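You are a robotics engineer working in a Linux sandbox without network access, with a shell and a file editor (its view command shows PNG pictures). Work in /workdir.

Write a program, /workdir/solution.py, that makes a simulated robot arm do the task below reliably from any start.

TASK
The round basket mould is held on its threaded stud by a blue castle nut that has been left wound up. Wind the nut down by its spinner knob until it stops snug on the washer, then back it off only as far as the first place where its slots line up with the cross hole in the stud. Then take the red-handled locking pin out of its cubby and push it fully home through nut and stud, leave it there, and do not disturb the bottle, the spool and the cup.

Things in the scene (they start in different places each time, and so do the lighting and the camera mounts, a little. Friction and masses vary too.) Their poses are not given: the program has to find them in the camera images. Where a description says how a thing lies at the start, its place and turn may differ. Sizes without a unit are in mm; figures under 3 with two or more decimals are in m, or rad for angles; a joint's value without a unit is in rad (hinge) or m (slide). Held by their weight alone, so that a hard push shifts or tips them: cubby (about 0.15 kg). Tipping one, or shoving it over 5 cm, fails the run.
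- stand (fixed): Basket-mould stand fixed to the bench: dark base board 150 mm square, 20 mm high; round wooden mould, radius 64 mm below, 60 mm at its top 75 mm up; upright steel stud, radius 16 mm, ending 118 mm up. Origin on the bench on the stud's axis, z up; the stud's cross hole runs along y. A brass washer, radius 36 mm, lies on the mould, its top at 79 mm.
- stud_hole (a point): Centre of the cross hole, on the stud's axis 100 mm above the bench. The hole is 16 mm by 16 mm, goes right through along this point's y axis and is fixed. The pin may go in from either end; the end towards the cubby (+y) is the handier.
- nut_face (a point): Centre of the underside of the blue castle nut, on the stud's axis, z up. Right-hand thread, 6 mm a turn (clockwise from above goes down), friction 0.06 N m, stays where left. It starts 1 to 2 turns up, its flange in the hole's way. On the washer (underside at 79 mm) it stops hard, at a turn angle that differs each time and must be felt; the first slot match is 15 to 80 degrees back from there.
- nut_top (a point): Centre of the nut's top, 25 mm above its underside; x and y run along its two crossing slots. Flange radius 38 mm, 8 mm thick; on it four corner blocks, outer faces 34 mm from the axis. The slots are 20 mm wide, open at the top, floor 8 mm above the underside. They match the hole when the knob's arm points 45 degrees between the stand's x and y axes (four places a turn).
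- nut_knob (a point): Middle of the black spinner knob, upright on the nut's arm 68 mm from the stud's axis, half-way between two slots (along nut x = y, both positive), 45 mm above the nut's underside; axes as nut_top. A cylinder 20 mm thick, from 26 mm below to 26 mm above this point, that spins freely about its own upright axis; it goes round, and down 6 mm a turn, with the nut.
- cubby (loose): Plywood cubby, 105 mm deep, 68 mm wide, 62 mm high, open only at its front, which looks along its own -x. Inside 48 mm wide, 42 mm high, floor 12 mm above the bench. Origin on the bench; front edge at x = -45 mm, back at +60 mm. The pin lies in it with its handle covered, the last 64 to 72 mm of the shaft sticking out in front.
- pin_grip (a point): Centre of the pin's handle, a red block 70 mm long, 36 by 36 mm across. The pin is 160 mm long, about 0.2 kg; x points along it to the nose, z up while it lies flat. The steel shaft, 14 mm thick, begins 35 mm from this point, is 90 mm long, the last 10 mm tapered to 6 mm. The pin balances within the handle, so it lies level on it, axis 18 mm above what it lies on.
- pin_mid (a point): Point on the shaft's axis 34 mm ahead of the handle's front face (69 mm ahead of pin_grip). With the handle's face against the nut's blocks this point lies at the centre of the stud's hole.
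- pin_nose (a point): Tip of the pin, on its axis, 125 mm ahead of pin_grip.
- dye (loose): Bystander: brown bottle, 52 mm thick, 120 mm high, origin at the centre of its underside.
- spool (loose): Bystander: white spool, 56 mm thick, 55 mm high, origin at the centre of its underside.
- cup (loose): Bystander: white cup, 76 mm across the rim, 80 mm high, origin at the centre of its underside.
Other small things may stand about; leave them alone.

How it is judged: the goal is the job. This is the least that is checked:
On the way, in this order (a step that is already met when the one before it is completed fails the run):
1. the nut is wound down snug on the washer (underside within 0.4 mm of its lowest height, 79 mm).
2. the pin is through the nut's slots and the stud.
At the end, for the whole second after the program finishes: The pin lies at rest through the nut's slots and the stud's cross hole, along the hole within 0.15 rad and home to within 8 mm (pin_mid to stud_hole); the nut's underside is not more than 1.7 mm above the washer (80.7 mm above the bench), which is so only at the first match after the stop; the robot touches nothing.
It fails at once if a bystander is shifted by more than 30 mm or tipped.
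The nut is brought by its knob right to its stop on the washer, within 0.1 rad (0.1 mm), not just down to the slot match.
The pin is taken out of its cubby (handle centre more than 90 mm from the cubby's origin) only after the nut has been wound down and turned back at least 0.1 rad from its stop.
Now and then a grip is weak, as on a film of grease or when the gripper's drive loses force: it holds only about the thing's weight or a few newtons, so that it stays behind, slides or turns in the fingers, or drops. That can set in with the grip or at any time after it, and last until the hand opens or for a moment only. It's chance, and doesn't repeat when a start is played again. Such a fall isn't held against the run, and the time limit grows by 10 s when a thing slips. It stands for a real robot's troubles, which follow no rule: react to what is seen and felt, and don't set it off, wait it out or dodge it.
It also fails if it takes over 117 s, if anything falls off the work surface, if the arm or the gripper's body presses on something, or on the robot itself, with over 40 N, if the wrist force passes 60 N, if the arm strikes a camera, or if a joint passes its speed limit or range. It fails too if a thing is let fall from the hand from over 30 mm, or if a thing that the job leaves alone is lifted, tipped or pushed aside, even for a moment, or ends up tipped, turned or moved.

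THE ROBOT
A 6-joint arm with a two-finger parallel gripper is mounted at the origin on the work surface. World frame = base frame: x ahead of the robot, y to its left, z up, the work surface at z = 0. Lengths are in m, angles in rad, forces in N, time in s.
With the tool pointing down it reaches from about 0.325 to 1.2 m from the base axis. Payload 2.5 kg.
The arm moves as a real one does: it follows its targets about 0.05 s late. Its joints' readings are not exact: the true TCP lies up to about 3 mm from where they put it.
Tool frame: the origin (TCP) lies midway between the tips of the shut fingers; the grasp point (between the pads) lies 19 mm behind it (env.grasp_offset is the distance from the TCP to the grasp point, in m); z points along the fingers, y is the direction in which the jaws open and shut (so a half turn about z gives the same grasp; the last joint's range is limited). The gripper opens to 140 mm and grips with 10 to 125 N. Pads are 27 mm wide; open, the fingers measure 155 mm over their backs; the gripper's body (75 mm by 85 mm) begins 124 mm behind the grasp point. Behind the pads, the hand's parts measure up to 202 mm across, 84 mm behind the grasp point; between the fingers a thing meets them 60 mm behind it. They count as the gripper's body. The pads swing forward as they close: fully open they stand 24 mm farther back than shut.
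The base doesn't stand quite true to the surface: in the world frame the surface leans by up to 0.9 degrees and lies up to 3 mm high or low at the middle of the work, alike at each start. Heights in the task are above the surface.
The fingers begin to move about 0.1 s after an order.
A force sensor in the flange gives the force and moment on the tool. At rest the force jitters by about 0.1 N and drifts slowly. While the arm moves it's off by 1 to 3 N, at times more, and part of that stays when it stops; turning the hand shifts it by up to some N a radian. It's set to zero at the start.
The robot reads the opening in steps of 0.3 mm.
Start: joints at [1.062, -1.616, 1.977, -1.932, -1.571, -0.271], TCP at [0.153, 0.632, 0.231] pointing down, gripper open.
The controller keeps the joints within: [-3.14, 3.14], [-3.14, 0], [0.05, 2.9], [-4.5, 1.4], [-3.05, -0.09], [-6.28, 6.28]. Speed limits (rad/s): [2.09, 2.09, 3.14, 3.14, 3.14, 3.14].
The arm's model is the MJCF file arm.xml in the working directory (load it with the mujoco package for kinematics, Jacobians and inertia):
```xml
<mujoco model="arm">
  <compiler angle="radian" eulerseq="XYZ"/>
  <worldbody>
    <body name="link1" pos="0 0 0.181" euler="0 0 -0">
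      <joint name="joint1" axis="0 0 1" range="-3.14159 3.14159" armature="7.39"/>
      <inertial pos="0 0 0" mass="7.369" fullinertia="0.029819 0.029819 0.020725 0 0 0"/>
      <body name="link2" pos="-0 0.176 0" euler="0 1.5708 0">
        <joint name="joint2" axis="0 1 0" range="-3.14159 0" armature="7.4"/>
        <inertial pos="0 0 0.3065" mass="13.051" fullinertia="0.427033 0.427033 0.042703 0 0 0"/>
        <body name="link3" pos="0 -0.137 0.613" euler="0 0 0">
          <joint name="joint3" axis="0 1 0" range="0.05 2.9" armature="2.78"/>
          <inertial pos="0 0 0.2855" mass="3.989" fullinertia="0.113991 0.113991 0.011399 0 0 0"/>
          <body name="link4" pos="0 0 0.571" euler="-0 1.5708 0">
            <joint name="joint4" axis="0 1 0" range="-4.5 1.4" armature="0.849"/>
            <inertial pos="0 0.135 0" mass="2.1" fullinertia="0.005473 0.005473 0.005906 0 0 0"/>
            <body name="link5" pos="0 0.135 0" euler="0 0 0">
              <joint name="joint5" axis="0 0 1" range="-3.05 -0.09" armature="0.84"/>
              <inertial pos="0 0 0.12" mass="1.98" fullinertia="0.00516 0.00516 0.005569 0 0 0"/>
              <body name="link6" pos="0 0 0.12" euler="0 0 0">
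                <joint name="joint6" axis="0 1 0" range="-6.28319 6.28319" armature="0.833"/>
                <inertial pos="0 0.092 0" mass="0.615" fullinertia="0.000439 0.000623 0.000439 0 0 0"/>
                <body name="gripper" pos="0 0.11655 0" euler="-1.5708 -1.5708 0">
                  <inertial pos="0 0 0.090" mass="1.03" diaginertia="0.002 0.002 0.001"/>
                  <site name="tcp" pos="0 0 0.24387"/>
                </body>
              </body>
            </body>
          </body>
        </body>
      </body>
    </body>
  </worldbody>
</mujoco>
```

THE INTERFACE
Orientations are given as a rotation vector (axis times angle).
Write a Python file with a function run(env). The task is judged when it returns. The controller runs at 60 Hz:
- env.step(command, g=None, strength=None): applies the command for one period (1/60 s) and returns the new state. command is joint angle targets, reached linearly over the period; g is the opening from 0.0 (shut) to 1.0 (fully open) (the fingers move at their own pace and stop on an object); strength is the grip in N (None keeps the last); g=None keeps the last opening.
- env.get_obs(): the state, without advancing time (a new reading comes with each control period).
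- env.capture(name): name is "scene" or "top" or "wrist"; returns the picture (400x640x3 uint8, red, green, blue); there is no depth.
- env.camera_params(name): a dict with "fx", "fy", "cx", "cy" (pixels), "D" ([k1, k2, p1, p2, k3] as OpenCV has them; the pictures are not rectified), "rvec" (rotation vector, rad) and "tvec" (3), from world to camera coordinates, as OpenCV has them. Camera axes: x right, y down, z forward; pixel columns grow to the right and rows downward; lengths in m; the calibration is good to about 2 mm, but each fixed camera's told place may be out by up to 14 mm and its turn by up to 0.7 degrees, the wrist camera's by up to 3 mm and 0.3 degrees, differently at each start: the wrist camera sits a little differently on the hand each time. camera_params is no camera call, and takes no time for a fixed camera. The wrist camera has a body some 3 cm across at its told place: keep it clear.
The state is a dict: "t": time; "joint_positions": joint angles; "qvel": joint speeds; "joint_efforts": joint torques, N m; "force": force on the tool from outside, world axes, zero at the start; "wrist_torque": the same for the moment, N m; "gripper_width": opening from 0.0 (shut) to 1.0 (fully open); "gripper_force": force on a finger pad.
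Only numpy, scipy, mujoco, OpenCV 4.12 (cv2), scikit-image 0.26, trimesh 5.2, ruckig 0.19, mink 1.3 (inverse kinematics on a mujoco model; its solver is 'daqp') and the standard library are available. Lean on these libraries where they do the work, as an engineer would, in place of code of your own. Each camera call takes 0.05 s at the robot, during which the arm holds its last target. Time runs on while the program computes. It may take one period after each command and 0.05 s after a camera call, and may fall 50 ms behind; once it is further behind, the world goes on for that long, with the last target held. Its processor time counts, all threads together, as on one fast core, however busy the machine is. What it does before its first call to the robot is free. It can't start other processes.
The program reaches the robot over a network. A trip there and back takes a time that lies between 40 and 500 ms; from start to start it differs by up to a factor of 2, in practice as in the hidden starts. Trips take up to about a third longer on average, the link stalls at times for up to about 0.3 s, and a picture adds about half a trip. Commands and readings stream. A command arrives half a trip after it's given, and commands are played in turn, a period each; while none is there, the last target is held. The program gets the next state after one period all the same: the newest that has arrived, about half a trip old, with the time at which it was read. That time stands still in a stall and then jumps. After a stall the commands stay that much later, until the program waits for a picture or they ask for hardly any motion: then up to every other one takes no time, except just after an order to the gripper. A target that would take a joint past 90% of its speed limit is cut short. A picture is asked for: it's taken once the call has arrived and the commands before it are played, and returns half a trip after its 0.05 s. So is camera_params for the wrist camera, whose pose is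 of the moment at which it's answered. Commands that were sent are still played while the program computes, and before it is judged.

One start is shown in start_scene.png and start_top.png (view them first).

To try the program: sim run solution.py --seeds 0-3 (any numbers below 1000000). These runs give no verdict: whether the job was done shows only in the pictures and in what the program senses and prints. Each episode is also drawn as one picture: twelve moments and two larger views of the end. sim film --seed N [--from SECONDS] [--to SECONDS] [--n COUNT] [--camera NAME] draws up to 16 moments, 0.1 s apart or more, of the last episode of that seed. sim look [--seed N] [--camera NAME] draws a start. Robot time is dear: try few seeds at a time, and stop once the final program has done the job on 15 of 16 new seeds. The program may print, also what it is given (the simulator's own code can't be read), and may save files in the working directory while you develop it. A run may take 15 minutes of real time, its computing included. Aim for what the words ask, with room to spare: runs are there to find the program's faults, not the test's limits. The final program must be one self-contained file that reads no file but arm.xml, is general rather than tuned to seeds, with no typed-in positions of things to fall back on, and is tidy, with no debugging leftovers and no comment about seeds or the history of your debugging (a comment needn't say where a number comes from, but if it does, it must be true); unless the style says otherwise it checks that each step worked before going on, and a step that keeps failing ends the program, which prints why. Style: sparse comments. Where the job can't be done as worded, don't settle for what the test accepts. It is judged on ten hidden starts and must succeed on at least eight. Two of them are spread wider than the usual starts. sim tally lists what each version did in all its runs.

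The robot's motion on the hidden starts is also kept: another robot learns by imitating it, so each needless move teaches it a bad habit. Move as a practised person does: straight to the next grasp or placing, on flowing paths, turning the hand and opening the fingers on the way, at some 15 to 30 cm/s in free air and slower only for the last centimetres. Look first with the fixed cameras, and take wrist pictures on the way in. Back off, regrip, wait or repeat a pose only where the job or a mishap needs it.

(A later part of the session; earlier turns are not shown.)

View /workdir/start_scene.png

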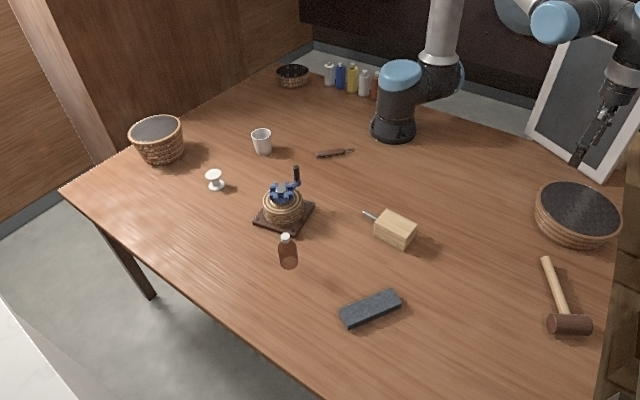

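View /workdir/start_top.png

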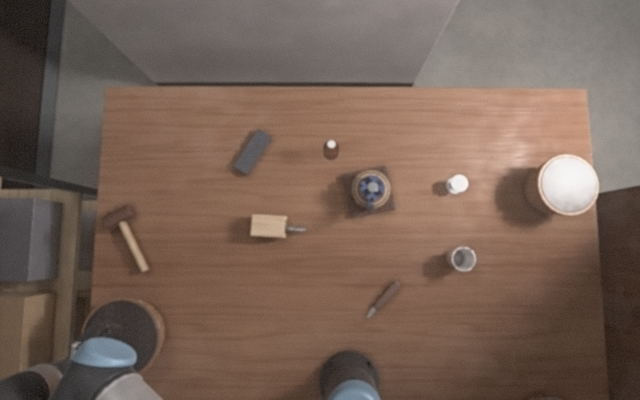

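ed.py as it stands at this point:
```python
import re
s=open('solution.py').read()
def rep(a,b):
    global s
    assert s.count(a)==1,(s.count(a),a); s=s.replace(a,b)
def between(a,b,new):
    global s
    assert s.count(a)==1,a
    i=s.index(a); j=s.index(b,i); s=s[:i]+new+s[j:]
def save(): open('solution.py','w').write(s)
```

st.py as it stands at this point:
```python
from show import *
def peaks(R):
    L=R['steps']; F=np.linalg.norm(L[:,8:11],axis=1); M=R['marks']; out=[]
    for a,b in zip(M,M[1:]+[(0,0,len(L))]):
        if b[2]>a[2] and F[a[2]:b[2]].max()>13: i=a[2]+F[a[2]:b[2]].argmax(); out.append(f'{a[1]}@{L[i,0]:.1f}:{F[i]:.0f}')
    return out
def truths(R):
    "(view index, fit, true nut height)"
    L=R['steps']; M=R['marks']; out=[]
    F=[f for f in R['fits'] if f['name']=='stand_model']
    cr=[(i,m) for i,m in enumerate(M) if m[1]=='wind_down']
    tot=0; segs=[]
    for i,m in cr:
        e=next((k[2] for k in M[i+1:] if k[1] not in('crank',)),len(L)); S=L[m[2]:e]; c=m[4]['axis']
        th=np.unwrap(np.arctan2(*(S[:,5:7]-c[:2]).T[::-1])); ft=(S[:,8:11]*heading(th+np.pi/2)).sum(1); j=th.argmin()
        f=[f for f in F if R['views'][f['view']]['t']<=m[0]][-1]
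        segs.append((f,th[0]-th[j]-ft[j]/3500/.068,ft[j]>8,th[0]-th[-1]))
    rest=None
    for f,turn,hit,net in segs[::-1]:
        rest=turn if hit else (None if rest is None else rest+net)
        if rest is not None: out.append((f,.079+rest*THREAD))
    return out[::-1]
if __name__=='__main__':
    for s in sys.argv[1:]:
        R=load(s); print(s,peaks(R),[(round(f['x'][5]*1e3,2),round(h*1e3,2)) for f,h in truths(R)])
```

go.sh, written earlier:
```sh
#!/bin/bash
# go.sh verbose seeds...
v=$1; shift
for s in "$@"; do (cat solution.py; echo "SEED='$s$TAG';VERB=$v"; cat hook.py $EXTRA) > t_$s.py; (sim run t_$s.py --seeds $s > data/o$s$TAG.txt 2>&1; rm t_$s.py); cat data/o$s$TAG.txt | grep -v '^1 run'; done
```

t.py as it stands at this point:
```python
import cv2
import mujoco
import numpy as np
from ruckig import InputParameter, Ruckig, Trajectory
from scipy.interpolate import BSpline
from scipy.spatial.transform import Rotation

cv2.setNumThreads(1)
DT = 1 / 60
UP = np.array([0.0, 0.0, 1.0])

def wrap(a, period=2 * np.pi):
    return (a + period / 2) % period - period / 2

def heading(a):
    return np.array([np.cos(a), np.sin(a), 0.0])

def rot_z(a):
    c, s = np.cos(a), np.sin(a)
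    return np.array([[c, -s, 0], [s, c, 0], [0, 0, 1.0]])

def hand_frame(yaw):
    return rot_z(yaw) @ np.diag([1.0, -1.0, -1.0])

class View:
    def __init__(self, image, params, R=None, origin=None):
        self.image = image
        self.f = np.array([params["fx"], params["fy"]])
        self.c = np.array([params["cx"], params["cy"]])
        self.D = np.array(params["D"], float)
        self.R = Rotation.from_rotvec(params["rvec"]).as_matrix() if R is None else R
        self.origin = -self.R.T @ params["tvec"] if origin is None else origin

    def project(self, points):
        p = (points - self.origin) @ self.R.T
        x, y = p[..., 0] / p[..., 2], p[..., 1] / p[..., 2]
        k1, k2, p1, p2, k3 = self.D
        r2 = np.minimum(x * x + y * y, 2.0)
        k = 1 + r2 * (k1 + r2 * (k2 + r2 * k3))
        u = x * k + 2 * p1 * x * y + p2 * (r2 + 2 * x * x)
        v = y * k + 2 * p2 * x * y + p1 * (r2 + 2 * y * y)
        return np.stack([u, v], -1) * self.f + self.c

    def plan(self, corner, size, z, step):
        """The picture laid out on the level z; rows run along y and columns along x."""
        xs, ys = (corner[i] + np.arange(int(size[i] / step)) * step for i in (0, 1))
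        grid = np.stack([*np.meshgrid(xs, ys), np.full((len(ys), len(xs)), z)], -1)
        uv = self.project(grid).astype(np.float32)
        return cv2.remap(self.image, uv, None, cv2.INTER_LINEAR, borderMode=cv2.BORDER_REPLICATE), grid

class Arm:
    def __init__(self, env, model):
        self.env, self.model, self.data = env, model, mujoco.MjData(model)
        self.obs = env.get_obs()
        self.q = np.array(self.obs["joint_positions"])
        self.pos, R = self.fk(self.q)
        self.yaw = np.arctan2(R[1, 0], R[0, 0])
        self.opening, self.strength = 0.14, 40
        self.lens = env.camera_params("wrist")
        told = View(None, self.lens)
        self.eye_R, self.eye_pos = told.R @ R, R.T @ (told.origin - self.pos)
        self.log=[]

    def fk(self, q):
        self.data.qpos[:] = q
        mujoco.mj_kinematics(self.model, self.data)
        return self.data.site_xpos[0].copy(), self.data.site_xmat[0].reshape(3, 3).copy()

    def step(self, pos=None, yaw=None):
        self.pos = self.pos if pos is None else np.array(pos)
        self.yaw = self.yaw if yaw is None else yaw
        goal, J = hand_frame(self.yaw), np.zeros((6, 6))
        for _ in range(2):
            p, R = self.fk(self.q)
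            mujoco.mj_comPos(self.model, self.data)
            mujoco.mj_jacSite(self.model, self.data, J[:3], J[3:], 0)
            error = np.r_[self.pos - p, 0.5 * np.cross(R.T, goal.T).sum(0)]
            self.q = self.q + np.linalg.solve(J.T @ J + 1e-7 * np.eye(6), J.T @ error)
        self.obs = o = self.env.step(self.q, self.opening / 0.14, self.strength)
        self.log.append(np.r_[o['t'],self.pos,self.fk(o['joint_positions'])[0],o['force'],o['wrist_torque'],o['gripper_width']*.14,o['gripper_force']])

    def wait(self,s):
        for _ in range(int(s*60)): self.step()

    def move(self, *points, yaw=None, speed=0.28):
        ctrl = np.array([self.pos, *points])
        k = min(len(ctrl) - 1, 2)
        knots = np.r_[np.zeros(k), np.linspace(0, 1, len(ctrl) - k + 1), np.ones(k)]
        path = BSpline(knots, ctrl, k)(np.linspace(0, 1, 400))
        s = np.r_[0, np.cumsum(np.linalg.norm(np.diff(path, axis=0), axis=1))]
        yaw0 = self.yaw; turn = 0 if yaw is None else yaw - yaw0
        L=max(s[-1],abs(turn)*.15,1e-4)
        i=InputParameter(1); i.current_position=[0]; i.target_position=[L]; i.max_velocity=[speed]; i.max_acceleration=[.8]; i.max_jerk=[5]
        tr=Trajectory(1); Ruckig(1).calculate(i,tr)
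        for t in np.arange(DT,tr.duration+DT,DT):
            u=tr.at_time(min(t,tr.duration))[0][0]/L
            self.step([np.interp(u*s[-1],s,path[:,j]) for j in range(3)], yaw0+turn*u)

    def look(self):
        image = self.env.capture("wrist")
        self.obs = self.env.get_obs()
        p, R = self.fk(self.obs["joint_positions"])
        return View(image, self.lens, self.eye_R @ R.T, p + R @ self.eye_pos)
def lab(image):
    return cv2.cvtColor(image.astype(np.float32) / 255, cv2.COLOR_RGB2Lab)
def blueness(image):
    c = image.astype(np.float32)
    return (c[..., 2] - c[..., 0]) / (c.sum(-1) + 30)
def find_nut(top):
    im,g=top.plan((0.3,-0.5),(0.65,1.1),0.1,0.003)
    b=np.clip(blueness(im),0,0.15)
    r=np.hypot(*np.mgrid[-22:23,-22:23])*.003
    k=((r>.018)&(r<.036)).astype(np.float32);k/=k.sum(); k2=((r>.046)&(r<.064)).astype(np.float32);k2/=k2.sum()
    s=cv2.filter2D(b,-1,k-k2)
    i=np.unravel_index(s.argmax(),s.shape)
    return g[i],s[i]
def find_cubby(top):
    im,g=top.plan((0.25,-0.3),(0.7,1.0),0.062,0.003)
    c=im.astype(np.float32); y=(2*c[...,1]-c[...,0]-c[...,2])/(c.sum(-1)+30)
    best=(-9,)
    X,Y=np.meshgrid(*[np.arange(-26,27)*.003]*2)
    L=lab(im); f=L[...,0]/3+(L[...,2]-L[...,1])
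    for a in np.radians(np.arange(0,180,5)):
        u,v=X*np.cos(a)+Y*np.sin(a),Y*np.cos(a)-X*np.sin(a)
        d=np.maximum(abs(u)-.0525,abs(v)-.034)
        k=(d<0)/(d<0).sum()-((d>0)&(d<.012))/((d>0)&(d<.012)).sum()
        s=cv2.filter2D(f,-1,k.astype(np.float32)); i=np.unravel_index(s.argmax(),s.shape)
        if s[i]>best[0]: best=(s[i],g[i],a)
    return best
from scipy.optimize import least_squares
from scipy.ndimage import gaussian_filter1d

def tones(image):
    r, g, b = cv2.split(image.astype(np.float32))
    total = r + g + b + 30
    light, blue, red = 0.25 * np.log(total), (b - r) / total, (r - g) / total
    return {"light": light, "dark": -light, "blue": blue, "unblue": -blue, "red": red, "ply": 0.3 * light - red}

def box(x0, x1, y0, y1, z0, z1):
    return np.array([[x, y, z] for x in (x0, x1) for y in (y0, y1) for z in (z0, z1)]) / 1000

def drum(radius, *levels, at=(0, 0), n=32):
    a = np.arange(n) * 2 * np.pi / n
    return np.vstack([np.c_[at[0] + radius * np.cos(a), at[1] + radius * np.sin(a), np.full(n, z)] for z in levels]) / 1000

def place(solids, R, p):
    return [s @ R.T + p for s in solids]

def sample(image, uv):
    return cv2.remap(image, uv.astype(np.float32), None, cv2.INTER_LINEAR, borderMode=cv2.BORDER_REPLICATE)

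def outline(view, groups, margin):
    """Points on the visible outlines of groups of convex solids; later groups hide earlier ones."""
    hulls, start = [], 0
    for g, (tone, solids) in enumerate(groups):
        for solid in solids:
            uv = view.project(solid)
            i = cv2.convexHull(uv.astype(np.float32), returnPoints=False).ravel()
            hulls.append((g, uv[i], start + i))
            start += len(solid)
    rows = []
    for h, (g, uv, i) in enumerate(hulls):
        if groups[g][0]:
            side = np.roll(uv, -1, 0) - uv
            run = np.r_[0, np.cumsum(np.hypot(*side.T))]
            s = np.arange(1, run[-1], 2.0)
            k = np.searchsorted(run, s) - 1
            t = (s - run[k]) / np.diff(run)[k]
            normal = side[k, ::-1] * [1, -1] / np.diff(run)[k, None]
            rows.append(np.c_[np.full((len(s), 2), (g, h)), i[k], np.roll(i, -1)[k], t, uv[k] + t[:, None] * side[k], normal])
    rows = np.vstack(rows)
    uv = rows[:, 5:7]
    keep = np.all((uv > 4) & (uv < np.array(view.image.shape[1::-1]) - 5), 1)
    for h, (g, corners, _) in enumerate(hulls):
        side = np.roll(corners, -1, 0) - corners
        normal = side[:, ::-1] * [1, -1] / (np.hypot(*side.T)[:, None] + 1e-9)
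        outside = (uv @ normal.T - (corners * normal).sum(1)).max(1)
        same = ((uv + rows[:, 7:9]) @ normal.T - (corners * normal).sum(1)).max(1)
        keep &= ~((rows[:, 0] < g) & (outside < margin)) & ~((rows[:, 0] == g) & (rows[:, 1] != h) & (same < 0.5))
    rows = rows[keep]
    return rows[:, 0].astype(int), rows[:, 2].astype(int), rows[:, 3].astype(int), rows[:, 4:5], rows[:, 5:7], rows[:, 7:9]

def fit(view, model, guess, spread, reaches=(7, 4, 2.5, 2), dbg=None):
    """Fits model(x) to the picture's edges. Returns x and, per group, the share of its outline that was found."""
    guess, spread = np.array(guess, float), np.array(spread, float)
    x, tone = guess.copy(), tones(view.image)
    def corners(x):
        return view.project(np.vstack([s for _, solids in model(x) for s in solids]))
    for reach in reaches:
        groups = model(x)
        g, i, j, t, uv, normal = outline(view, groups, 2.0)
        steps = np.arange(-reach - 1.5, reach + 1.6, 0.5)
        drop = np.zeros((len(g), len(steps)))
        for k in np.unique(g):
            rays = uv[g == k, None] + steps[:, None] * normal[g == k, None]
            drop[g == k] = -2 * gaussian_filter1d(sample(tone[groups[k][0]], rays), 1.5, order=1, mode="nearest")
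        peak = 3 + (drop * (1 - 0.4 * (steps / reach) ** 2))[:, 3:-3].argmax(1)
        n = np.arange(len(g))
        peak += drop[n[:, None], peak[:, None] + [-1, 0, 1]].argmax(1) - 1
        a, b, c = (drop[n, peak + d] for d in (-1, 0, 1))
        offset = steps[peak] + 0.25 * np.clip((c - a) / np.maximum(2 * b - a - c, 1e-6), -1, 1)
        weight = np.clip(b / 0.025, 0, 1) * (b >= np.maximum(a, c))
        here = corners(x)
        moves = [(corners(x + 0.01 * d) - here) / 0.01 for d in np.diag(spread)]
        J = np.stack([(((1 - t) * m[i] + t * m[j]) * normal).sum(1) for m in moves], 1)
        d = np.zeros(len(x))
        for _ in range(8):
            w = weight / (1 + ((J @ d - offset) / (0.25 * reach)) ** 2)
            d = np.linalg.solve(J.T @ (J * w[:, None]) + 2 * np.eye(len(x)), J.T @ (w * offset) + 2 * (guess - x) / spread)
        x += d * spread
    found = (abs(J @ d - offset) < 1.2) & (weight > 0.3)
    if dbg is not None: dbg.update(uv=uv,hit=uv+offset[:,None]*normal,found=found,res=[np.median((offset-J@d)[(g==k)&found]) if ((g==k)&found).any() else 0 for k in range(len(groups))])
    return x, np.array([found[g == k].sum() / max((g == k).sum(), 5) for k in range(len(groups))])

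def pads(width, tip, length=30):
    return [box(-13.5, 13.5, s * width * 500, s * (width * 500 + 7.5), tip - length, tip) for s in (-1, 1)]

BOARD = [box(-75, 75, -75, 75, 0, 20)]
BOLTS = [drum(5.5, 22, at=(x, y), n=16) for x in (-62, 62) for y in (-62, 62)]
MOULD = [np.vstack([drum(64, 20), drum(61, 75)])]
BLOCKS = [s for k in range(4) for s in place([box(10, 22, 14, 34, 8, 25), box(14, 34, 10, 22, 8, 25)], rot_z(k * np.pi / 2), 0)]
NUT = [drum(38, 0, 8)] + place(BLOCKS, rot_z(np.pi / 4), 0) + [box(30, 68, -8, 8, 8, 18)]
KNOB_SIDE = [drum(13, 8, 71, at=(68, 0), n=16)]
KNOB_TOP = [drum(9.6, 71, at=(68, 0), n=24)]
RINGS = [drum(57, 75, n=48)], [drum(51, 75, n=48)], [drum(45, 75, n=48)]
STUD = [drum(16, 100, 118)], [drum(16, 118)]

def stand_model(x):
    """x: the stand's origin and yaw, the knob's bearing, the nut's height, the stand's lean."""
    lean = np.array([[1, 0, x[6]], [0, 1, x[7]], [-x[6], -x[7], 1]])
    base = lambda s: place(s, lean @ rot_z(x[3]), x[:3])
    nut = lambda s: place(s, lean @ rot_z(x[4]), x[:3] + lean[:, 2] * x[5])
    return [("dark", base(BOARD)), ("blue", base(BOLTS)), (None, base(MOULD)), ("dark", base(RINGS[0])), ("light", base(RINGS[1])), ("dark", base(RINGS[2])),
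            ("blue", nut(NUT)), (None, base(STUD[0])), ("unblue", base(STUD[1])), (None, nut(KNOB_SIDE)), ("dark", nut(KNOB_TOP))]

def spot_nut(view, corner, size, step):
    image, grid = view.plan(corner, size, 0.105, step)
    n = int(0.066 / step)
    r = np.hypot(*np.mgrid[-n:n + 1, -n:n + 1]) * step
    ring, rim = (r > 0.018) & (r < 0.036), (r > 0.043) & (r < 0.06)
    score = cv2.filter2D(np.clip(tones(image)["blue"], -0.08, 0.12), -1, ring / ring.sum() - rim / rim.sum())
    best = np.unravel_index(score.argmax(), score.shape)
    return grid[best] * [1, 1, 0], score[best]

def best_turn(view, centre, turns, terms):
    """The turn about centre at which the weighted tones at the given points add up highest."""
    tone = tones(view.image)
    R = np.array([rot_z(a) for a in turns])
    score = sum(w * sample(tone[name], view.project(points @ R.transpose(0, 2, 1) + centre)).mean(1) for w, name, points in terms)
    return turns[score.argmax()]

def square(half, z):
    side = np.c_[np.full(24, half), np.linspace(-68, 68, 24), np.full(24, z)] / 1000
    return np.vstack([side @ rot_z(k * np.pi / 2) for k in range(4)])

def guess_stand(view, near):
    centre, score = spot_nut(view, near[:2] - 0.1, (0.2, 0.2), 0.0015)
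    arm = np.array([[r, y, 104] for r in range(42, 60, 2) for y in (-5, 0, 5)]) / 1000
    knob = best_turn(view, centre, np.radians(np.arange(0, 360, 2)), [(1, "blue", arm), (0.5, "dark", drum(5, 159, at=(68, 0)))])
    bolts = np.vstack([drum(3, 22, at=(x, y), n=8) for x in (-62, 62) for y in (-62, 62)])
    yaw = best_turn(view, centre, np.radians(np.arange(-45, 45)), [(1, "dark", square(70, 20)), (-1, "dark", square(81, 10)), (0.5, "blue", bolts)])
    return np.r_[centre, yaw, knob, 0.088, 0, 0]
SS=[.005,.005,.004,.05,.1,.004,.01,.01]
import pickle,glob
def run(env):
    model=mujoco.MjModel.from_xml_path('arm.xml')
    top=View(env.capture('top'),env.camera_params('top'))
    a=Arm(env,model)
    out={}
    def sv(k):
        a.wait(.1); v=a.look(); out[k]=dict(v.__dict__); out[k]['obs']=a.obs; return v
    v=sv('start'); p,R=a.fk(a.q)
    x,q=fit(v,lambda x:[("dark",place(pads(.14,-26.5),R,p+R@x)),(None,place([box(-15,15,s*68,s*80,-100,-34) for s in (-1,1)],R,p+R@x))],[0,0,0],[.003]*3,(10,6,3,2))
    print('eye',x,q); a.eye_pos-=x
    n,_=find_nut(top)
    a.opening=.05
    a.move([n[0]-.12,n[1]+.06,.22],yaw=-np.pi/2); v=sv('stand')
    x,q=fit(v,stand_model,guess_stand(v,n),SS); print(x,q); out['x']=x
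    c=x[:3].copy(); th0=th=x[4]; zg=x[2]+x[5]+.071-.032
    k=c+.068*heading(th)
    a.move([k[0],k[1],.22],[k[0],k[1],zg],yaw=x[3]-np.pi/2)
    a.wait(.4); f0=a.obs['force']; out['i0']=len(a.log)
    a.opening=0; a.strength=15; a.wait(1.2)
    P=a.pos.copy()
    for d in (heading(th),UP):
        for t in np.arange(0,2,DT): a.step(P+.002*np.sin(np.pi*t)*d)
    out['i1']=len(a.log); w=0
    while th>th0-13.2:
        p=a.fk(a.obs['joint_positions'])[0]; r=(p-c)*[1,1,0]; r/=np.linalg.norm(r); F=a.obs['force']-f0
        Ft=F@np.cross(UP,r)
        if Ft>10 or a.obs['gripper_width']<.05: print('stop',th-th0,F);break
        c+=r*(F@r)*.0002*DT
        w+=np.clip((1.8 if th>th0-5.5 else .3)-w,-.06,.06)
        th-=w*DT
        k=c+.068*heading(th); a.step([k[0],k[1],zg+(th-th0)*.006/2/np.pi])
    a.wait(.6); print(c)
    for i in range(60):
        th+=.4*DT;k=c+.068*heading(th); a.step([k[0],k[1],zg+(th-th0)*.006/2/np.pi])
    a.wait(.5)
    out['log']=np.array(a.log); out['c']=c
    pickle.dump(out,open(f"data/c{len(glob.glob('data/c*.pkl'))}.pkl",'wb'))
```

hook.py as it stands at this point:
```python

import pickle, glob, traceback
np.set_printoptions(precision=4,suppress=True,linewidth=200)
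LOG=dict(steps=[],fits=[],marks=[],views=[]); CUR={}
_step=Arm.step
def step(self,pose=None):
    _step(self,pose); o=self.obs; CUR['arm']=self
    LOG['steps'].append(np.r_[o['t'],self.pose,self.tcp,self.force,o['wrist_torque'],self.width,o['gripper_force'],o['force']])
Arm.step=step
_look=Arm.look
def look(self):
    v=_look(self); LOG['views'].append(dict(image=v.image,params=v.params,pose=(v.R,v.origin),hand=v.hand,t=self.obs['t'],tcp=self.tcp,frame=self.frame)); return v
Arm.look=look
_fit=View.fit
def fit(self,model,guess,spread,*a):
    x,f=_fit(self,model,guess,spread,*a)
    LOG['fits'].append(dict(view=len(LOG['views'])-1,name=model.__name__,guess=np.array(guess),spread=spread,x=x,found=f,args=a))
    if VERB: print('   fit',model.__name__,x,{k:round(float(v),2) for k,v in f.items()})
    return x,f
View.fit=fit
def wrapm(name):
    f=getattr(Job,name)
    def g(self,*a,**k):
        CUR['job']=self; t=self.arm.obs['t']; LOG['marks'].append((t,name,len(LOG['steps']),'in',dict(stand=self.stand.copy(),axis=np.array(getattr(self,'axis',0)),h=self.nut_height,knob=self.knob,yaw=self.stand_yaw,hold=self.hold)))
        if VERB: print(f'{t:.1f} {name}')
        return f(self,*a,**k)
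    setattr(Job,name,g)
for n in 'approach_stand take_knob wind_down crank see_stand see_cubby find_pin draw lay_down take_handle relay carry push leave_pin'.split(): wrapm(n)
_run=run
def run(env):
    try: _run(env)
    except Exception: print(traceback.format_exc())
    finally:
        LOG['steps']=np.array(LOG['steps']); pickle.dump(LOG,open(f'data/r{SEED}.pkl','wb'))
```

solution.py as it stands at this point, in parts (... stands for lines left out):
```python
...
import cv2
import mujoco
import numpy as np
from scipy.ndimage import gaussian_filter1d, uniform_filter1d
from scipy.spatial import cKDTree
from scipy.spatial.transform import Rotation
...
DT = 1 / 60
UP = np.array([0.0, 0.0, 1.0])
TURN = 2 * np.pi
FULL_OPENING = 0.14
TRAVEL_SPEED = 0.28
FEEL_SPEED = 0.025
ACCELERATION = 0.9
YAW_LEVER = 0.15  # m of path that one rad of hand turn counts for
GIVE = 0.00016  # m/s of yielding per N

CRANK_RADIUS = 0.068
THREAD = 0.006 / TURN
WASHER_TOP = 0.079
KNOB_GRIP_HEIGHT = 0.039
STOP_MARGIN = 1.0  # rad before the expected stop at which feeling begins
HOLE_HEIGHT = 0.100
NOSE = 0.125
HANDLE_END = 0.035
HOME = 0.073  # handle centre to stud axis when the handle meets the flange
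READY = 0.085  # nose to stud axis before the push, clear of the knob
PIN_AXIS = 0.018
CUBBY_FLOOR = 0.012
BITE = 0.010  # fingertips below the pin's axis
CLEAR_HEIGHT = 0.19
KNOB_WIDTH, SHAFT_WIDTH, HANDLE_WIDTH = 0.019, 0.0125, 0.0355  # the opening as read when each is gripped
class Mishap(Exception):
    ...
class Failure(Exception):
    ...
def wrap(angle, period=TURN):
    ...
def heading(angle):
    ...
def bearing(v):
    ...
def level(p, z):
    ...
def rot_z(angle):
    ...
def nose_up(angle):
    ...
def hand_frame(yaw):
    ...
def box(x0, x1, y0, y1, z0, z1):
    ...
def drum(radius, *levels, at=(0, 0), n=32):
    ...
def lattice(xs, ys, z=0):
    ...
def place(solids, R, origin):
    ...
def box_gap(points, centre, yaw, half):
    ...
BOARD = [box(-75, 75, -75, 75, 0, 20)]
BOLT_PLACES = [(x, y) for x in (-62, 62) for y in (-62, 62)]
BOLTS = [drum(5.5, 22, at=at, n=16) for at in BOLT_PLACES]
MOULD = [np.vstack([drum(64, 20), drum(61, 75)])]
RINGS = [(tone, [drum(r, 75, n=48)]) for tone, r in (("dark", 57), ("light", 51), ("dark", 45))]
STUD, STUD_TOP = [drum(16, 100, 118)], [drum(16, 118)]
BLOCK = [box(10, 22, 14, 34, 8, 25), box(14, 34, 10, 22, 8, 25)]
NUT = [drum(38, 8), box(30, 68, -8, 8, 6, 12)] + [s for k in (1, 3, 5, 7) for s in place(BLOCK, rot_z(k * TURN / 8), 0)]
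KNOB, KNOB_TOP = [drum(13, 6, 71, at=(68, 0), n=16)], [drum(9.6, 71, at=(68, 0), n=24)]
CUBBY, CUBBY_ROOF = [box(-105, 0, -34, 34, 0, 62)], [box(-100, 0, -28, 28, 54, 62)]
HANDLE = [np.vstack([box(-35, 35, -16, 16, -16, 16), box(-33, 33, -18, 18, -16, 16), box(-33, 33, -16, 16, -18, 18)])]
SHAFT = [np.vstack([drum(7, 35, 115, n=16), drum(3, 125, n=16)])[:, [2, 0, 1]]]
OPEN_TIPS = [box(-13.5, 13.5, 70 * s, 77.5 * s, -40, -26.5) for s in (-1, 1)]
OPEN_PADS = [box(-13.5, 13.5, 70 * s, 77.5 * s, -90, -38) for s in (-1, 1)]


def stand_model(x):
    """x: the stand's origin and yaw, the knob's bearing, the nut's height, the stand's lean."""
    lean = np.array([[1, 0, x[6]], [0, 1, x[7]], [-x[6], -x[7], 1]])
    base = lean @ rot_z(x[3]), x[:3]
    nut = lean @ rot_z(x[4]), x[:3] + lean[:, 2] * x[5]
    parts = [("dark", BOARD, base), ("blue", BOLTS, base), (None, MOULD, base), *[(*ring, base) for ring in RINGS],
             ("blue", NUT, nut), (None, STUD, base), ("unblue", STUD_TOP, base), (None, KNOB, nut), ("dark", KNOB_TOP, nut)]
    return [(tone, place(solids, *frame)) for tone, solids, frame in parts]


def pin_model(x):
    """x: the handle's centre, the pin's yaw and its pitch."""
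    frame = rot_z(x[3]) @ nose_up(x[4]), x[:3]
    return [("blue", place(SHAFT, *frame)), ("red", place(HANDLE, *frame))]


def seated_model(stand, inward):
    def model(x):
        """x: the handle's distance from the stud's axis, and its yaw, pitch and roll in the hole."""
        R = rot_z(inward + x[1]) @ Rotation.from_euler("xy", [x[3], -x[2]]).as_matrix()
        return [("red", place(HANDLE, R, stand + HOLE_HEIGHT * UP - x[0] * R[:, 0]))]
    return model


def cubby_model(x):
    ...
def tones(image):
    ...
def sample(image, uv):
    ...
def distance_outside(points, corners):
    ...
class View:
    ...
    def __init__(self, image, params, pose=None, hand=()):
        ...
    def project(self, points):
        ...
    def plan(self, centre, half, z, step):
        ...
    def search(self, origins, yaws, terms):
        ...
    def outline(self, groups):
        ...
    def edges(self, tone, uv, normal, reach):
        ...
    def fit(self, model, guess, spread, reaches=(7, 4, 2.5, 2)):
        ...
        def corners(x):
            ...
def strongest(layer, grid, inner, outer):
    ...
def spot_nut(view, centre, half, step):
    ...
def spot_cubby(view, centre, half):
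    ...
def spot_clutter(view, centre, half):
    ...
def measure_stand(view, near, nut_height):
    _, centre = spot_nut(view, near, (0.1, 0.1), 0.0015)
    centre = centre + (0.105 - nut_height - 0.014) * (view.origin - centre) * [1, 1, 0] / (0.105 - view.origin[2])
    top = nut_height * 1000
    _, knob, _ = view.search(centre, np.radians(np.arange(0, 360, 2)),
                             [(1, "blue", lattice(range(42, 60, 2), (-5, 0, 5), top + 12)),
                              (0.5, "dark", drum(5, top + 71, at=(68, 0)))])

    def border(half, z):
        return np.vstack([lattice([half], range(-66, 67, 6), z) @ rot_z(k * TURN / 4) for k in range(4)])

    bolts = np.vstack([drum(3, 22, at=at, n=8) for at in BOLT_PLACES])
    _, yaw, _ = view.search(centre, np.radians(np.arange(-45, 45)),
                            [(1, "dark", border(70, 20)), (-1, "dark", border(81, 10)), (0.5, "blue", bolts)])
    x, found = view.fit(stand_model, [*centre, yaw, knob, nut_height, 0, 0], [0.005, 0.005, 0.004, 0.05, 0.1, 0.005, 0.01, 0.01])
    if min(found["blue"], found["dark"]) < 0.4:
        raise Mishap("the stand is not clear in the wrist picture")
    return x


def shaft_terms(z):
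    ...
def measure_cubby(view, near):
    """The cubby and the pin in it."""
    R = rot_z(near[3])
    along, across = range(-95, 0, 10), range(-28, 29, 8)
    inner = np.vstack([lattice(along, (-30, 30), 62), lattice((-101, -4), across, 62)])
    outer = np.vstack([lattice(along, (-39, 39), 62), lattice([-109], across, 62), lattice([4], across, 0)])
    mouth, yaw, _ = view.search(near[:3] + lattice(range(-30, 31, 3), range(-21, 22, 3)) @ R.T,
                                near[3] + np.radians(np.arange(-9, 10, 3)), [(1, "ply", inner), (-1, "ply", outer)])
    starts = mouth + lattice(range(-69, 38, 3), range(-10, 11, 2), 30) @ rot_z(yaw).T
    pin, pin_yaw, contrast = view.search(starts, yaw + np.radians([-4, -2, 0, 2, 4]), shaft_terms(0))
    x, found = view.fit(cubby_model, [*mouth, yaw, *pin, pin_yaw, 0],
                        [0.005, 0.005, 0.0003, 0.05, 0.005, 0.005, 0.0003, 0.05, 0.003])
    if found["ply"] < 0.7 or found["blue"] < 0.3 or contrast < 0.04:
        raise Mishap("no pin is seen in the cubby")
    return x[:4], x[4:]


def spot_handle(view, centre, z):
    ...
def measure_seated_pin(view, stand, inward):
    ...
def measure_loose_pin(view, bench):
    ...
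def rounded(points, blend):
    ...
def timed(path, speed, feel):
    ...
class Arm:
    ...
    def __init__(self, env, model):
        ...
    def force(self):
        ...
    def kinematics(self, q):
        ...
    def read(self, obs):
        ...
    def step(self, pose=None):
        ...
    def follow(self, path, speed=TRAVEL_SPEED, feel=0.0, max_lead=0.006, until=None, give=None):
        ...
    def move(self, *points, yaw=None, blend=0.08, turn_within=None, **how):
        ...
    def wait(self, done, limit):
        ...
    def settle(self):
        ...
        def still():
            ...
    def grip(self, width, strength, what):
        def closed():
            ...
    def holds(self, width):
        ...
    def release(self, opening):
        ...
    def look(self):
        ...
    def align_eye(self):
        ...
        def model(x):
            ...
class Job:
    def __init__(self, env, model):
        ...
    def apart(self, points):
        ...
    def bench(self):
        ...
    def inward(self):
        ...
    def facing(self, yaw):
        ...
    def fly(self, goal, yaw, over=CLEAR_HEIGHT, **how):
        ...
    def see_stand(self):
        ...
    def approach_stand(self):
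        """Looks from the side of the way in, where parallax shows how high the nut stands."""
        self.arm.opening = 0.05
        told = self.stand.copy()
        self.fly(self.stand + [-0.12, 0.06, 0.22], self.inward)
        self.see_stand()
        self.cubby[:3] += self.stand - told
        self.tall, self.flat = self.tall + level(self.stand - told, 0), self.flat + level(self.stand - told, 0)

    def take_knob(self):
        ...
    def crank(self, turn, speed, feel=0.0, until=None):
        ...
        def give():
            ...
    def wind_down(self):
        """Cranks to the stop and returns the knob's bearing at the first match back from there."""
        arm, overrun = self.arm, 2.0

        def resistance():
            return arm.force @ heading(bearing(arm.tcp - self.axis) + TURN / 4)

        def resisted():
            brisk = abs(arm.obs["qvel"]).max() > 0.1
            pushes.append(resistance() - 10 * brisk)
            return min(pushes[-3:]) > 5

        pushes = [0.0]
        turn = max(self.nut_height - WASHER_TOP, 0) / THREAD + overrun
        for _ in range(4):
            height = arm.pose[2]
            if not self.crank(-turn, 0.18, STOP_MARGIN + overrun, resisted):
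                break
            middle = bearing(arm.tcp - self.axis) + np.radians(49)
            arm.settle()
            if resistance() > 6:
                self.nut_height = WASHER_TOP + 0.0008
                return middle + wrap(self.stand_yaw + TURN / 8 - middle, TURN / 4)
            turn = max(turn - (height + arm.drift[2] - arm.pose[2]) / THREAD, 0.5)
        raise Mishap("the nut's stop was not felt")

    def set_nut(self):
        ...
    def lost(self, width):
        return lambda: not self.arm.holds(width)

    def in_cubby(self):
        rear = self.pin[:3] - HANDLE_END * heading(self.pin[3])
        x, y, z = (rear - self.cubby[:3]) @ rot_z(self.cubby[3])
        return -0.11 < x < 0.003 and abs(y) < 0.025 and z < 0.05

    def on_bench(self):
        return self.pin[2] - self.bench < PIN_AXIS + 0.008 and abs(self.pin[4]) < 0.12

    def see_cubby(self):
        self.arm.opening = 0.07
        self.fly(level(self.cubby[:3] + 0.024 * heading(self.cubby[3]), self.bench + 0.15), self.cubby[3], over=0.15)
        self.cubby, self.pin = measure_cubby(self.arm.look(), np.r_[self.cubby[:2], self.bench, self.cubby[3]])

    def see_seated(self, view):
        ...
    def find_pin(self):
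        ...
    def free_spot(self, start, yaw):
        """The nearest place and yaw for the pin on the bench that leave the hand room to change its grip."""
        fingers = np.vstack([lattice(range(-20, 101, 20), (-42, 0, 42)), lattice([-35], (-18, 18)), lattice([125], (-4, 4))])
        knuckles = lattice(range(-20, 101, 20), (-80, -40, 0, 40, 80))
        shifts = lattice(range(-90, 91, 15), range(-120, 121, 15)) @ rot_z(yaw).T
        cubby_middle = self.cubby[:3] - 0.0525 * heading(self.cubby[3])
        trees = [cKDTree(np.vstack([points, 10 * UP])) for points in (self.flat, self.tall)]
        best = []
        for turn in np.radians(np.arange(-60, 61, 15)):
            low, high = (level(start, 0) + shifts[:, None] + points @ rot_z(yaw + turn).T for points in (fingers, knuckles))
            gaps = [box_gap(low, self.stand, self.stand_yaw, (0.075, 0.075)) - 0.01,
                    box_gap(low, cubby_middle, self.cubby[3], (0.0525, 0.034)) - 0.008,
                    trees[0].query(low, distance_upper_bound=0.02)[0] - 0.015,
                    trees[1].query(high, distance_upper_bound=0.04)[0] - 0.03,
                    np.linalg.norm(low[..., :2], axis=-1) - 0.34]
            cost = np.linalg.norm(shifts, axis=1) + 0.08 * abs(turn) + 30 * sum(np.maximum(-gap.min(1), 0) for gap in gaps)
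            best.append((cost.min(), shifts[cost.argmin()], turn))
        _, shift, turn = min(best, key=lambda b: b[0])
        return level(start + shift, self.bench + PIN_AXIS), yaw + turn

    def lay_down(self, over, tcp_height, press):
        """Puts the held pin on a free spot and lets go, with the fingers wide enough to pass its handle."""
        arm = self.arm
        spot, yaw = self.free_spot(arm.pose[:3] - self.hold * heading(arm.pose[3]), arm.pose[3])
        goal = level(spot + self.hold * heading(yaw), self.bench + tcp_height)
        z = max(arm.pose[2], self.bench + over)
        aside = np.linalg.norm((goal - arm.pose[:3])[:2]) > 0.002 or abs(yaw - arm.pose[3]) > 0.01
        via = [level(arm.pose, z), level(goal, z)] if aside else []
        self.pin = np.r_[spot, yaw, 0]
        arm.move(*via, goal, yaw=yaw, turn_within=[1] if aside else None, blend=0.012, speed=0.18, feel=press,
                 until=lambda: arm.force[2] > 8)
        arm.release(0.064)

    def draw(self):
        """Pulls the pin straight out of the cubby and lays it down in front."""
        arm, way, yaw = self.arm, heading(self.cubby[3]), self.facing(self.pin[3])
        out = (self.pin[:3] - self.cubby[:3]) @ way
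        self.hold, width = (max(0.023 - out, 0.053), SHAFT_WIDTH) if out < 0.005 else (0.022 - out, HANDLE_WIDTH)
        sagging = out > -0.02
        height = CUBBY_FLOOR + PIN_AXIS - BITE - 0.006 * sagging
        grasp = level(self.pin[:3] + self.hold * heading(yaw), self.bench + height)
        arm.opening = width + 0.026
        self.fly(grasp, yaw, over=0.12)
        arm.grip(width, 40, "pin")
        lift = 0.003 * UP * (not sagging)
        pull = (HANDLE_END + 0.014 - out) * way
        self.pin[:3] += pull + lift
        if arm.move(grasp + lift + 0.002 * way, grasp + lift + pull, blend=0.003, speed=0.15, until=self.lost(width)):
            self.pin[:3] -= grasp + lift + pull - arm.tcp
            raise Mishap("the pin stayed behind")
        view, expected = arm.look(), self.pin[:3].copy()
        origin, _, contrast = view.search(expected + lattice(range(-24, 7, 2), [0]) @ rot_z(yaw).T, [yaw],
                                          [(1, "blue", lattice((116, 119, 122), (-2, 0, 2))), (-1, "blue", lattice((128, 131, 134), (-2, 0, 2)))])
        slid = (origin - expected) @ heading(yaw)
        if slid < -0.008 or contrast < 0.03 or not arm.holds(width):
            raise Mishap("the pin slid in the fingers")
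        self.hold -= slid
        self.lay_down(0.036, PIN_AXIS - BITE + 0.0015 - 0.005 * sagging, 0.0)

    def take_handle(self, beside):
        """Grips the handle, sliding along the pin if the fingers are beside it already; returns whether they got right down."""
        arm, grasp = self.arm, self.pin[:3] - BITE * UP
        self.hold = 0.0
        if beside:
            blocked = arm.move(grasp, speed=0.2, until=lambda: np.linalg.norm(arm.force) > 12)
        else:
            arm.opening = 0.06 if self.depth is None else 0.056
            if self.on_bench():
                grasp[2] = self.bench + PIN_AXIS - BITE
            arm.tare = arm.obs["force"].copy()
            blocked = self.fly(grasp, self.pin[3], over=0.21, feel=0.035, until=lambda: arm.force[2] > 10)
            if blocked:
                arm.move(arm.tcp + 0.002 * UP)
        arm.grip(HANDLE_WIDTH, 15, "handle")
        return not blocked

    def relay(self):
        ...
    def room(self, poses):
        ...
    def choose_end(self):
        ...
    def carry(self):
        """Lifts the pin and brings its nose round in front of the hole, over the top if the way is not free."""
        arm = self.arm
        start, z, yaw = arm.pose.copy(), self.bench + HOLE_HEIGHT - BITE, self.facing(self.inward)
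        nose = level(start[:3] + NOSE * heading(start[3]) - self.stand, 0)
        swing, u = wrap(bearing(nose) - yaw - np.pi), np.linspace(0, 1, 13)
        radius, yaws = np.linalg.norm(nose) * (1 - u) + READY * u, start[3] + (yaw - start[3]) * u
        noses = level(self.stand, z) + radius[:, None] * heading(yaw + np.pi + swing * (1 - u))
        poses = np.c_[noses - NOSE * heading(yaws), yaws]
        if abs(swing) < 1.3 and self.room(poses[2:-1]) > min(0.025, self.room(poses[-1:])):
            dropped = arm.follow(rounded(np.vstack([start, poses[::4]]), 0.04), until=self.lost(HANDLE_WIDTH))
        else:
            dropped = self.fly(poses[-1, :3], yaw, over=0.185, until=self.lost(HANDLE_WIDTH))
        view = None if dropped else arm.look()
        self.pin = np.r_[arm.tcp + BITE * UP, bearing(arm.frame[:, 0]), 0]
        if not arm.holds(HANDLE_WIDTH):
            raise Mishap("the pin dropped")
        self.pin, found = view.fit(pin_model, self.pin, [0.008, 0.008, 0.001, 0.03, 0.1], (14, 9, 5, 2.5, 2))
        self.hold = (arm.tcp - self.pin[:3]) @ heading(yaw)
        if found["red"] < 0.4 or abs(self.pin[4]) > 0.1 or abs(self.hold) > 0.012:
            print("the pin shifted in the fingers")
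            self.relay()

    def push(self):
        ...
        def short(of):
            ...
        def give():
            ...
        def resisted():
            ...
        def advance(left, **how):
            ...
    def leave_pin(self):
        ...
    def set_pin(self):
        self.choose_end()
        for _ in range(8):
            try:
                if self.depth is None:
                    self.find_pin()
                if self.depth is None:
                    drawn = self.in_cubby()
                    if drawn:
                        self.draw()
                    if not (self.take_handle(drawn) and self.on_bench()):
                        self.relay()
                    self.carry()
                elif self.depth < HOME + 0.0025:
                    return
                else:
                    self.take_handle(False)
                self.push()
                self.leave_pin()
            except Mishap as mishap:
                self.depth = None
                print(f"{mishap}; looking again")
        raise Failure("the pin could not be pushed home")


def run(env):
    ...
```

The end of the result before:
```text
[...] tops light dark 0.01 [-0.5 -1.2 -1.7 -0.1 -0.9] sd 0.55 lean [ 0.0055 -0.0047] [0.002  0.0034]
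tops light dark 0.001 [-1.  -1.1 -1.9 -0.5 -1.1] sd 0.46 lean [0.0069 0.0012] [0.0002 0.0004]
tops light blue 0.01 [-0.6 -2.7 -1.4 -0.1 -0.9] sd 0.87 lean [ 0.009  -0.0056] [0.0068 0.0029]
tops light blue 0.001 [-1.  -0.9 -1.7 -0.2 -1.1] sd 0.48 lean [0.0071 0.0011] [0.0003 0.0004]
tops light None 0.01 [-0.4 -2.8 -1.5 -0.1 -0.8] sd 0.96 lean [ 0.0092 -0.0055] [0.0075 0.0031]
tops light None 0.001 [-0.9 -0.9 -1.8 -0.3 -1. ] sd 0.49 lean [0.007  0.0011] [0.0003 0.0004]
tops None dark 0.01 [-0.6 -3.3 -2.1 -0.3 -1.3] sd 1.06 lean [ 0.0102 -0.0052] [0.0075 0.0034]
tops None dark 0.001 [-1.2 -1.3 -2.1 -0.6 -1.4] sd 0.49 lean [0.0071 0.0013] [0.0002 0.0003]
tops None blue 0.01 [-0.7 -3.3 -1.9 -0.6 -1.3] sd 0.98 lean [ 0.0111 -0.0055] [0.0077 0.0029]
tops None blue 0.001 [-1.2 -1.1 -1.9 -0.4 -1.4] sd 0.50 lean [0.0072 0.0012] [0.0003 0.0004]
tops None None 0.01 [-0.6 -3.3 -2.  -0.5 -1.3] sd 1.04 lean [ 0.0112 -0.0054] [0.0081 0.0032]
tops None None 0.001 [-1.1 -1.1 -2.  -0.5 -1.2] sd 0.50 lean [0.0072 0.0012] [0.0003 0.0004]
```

```bash
cd /workdir; cat > e1.py <<'E'
from ed import *
rep('''NUT = [drum(38, 8), box(30, 68, -8, 8, 6, 12)] + [s for k in (1, 3, 5, 7) for s in place(BLOCK, rot_z(k * TURN / 8), 0)]''',
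'''BLOCK_TOPS = [s[1::2] for k in (1, 3, 5, 7) for s in place(BLOCK, rot_z(k * TURN / 8), 0)]
NUT = [drum(38, 8), box(30, 68, -8, 8, 6, 12)] + [s for k in (1, 3, 5, 7) for s in place(BLOCK, rot_z(k * TURN / 8), 0)]''')
rep('''("blue", NUT, nut), (None, STUD, base), ("unblue", STUD_TOP, base), (None, KNOB, nut), ("dark", KNOB_TOP, nut)]''',
'''(None, NUT, nut), ("paint", BLOCK_TOPS, nut), (None, STUD, base), ("light", STUD_TOP, base),
             (None, KNOB, nut), ("dark", KNOB_TOP, nut)]''')
rep('"unblue": -blue,','"paint": (b - 0.6 * r) / 400,')
rep('if min(found["blue"], found["dark"]) < 0.4:','if min(found["paint"], found["dark"]) < 0.35:')
rep('0.1, 0.005, 0.01, 0.01])','0.1, 0.005, 0.004, 0.004])')
rep('box(-35, 35, -16, 16, -16, 16), box(-33, 33, -18, 18, -16, 16), box(-33, 33, -16, 16, -18, 18)','box(-34.3, 34.3, -16, 16, -16, 16), box(-32, 32, -18, 18, -16, 16), box(-32, 32, -16, 16, -18, 18)')
rep('''def seated_model''','''def handle_model(x):
    (_, shaft), handle = pin_model(x)
    return [handle, (None, shaft)]


def seated_model''')
rep('view.fit(pin_model, self.pin, [0.008','view.fit(handle_model, self.pin, [0.008')
rep('abs(self.pin[4]) > 0.1 or','abs(self.pin[4]) > 0.08 or')
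rep('''    x, found = view.fit(cubby_model, [*mouth, yaw, *pin, pin_yaw, 0],''','''    x, found = view.fit(cubby_model, [*mouth, yaw, *pin, pin_yaw, 0],''')
rep('''        self.fly(self.stand + [-0.12, 0.06, 0.22], self.inward)
''','''        yaw = bearing(self.stand) - 0.5
        self.fly(self.stand + rot_z(yaw) @ [-0.045, 0.12, 0.22], yaw)
''')
rep('STOP_MARGIN = 1.0','STOP_MARGIN = 1.0'); rep('arm, overrun = self.arm, 2.0','arm, overrun = self.arm, 4.0')
between('    def on_bench','    def see_cubby','''    def obstacles(self, points):
        """The height of what stands at each point, with a margin around it."""
        radius = np.linalg.norm((points - self.stand)[:, :2], axis=1)
        knob = np.linalg.norm((points - self.stand - CRANK_RADIUS * heading(self.knob))[:, :2], axis=1)
        tall = cKDTree(np.vstack([self.tall, UP])[:, :2]).query(points[:, :2])[0]
        return np.max([0.024 * (box_gap(points, self.stand, self.stand_yaw, (0.075, 0.075)) < 0.005),
                       0.079 * (radius < 0.069), 0.118 * (radius < 0.045), 0.152 * (knob < 0.018), 0.12 * (tall < 0.015),
                       0.062 * (self.cubby_gap(points) < 0.005)], axis=0)

    def cubby_gap(self, points):
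        return box_gap(points, self.cubby[:3] - 0.0525 * heading(self.cubby[3]), self.cubby[3], (0.0525, 0.034))

    def on_bench(self):
        line = self.pin[:3] + lattice(range(-30, 121, 10), [0]) @ rot_z(self.pin[3]).T
        return self.pin[2] - self.bench < PIN_AXIS + 0.012 and abs(self.pin[4]) < 0.2 and not self.obstacles(line).any()

''')
rep("        cubby_middle = self.cubby[:3] - 0.0525 * heading(self.cubby[3])\n","")
rep("box_gap(low, cubby_middle, self.cubby[3], (0.0525, 0.034)) - 0.008","self.cubby_gap(low) - 0.008")
rep('''        self.pin[:3] += pull + lift
''','''        self.pin = self.pin + np.r_[pull + lift, 0, 0]
''')
between('    def take_handle','    def room','''    def take_handle(self):
        """Slides the open fingers back along the pin they have just laid down and grips its handle."""
        self.hold = 0.0
        self.arm.move(self.pin[:3] - BITE * UP, speed=0.2)
        self.arm.grip(HANDLE_WIDTH, 15, "handle")

    def pick_up(self):
        """Grips a stray pin where the hand has room; returns whether it is held level by the handle's middle."""
        arm, flat = self.arm, self.on_bench()
        if flat:
            self.pin[[2, 4]] = self.bench + PIN_AXIS, 0
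        R = rot_z(self.pin[3])
        for self.hold in (0.0, -0.015, 0.015, -0.028, 0.06, 0.085):
            width, least_bite = (HANDLE_WIDTH, -0.008) if self.hold < HANDLE_END else (SHAFT_WIDTH, 0.003)
            half = width * 500 + 10
            hand = np.vstack([lattice((-x, 0, x), (-y, y), z) for x, y, z in
                              ((14, half - 8, 0), (14, half + 8, 0), (20, half + 22, 65), (20, half + 50, 90))])
            grasp = self.pin[:3] + self.hold * (R @ nose_up(self.pin[4]))[:, 0]
            floor = self.bench + (self.obstacles(grasp + hand @ R.T) - hand[:, 2]).max() + 0.005
            if grasp[2] - floor > least_bite:
                break
        else:
            raise Failure("the pin lies where the fingers cannot reach it")
        arm.opening = half / 500
        self.fly(level(grasp, max(grasp[2] - BITE, floor)), self.pin[3], over=0.21, feel=0.008)
        arm.grip(width, 15 if width == HANDLE_WIDTH else 40, "pin")
        return flat and self.hold == 0 and floor < grasp[2] - BITE

    def relay(self):
        """Lays a pin that is held askew flat on the bench; the light grip lets it pivot as it lands."""
        arm = self.arm
        way = heading(arm.pose[3])
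        nose = arm.pose[:3] + (NOSE - self.hold) * way - self.stand
        if np.linalg.norm(nose[:2]) < 0.05 and arm.pose[2] > self.bench + 0.065:
            arm.move(arm.pose[:3] - (nose @ way + READY) * way, speed=0.08)
        if self.hold < HANDLE_END:
            arm.strength = 10
        self.lay_down(0.09, PIN_AXIS - BITE + 0.003, 0.02)
        raise Mishap("the pin was laid down again")

''')
rep('''                if self.depth is None:
                    drawn = self.in_cubby()
                    if drawn:
                        self.draw()
                    if not (self.take_handle(drawn) and self.on_bench()):
                        self.relay()
                    self.carry()
                elif self.depth < HOME + 0.0025:
                    return
                else:
                    self.take_handle(False)
''','''                if self.depth is None:
                    if self.in_cubby():
                        self.draw()
                        self.take_handle()
                    elif not self.pick_up():
                        self.relay()
                    self.carry()
                elif self.depth < HOME + 0.0025:
                    return
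                else:
                    print("the pin is not home; pushing again")
                    self.pick_up()
''')
rep("feel=press,\n                 until=lambda: arm.force[2] > 8)","feel=press,\n                 max_lead=0.004, until=lambda: arm.force[2] > 10)")
save()
E
python e1.py; sed -i 's/take_handle relay/take_handle pick_up relay/' hook.py; sed -i 's/x=x,found/x=x.copy(),found/' hook.py; ./go.sh 1 7 108 118 | grep -v '^ *[0-9.]* \(crank\|see_\|find\|wind\|take_k\)'; python st.py 7 108 118
```

```text
seed 7: ran (31.73 s, 0.23 s of it while the program computed)
  peaks (forces smoothed over 0.04 s; joint_speed as a share of its limit): {'wrist_N': 28.6, 'joint_speed': 0.37}
  printed:
       fit model [-0.0011 -0.0005 -0.0002] {'dark': 0.86}
       fit <lambda> [0.4103 0.2547 4.4605] {'ply': 0.93}
    0.4 approach_stand
       fit stand_model [ 0.484  -0.0061  0.0024 -0.198   2.8772  0.089   0.008  -0.001 ] {'dark': 0.82, 'blue': 0.87, 'light': 1.0, 'paint': 0.95}
       fit stand_model [ 0.4856 -0.0047  0.0029 -0.1976  5.2987  0.0776  0.0083 -0.0065] {'dark': 0.89, 'blue': 0.96, 'light': 0.98, 'paint': 0.93}
       fit cubby_model [ 0.4131  0.2581  0.0029  4.4388  0.4286  0.3119  0.0329  4.4616 -0.    ] {'ply': 1.0, 'blue': 0.73, 'red': 0.0}
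    19.5 draw
    22.2 lay_down
    23.0 take_handle
    24.2 carry
       fit handle_model [ 0.5265  0.2009  0.1025 -1.7662  0.0286] {'red': 0.83}
    25.8 push
    28.9 leave_pin
       fit model [ 0.0731  0.0158  0.0361 -0.0436] {'red': 0.74}
       fit model [ 0.0732  0.0122  0.0353 -0.0177] {'red': 0.7}
       fit model [ 0.0729  0.0206  0.0307 -0.0447] {'red': 0.72}
    done: the nut is at the first match after its stop and the pin is home
seed 7 drawn, picture: /workdir/pics/film_17_7.png
seed 108: ran (37.78 s, 0.32 s of it while the program computed)
  peaks (forces smoothed over 0.04 s; joint_speed as a share of its limit): {'wrist_N': 27.45, 'joint_speed': 0.52}
  printed:
       fit model [-0.0028 -0.0002  0.0026] {'dark': 0.93}
       fit <lambda> [0.4513 0.2268 4.4787] {'ply': 0.96}
    0.4 approach_stand
       fit stand_model [ 0.691  -0.005   0.0016 -0.1179  1.5973  0.0872  0.0022  0.0007] {'dark': 0.87, 'blue': 0.95, 'light': 0.95, 'paint': 0.84}
       fit stand_model [ 0.6917 -0.0049  0.0024 -0.1187  5.3765  0.0774  0.0083 -0.0003] {'dark': 0.98, 'blue': 1.0, 'light': 0.99, 'paint': 0.92}
       fit cubby_model [ 0.4521  0.2324  0.0024  4.4624  0.46    0.286   0.0324  4.4777 -0.    ] {'ply': 1.0, 'blue': 0.65, 'red': 0.0}
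    20.1 draw
    22.7 lay_down
    23.6 take_handle
    24.8 carry
    the pin dropped; looking again
       fit pin_model [ 0.4336  0.1858  0.02   -1.8197  0.0039] {'blue': 0.79, 'red': 0.96}
       fit pin_model [ 0.4336  0.1854  0.0236 -1.8202 -0.0077] {'blue': 0.74, 'red': 0.94}
       fit pin_model [ 0.4335  0.1853  0.0245 -1.8203 -0.0124] {'blue': 0.73, 'red': 0.94}
    27.0 pick_up
    29.1 carry
       fit handle_model [ 0.7165  0.2054  0.1021 -1.6905 -0.0491] {'red': 0.72}
    32.0 push
    35.0 leave_pin
       fit model [ 0.074   0.0135  0.0354 -0.0089] {'red': 0.71}
       fit model [ 0.0738  0.0124  0.0347 -0.0161] {'red': 0.72}
       fit model [0.0741 0.0059 0.0358 0.0367] {'red': 0.69}
    done: the nut is at the first match after its stop and the pin is home
seed 108 drawn, picture: /workdir/pics/film_18_108.png
seed 118: ran (30.69 s, 0.22 s of it while the program computed)
  peaks (forces smoothed over 0.04 s; joint_speed as a share of its limit): {'wrist_N': 24.53, 'joint_speed': 0.5}
  printed:
       fit model [-0.0006 -0.0008  0.0015] {'dark': 0.88}
       fit <lambda> [0.6595 0.2697 5.0431] {'ply': 0.91}
    0.4 approach_stand
       fit stand_model [ 0.5238 -0.0145  0.0017 -0.2129  1.5211  0.088   0.0082  0.0025] {'dark': 0.78, 'blue': 0.94, 'light': 0.99, 'paint': 0.9}
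       fit stand_model [ 0.5257 -0.0129  0.0021 -0.2119  5.2767  0.0772  0.0063 -0.0052] {'dark': 0.89, 'blue': 0.91, 'light': 0.98, 'paint': 0.94}
       fit cubby_model [ 0.6599  0.2641  0.0021  5.0339  0.6438  0.3178  0.0321  5.011  -0.    ] {'ply': 1.0, 'blue': 0.7, 'red': 0.0}
    18.2 draw
    20.9 lay_down
    21.7 take_handle
    22.9 carry
       fit handle_model [ 0.5693  0.1918  0.1014 -1.7876  0.0019] {'red': 0.84}
    24.8 push
    27.9 leave_pin
       fit model [ 0.0736  0.0438  0.0344 -0.0612] {'red': 0.63}
       fit model [0.0735 0.0184 0.0349 0.0738] {'red': 0.8}
       fit model [0.0734 0.0179 0.0343 0.0775] {'red': 0.8}
    done: the nut is at the first match after its stop and the pin is home
seed 118 drawn, picture: /workdir/pics/film_19_118.png
7 ['take_knob@6.1:33', 'crank@6.2:29', 'crank@15.5:27', 'push@28.8:16', 'leave_pin@28.9:15'] [(np.float64(88.97), np.float64(89.17))]
108 ['crank@15.7:25', 'crank@15.7:24', 'take_handle@24.7:14', 'pick_up@29.1:20', 'push@34.9:29', 'leave_pin@35.0:28'] [(np.float64(87.19), np.float64(87.8))]
118 ['crank@13.9:25', 'crank@14.0:25', 'push@27.8:16', 'leave_pin@27.9:15'] [(np.float64(87.96), np.float64(87.78))]
```

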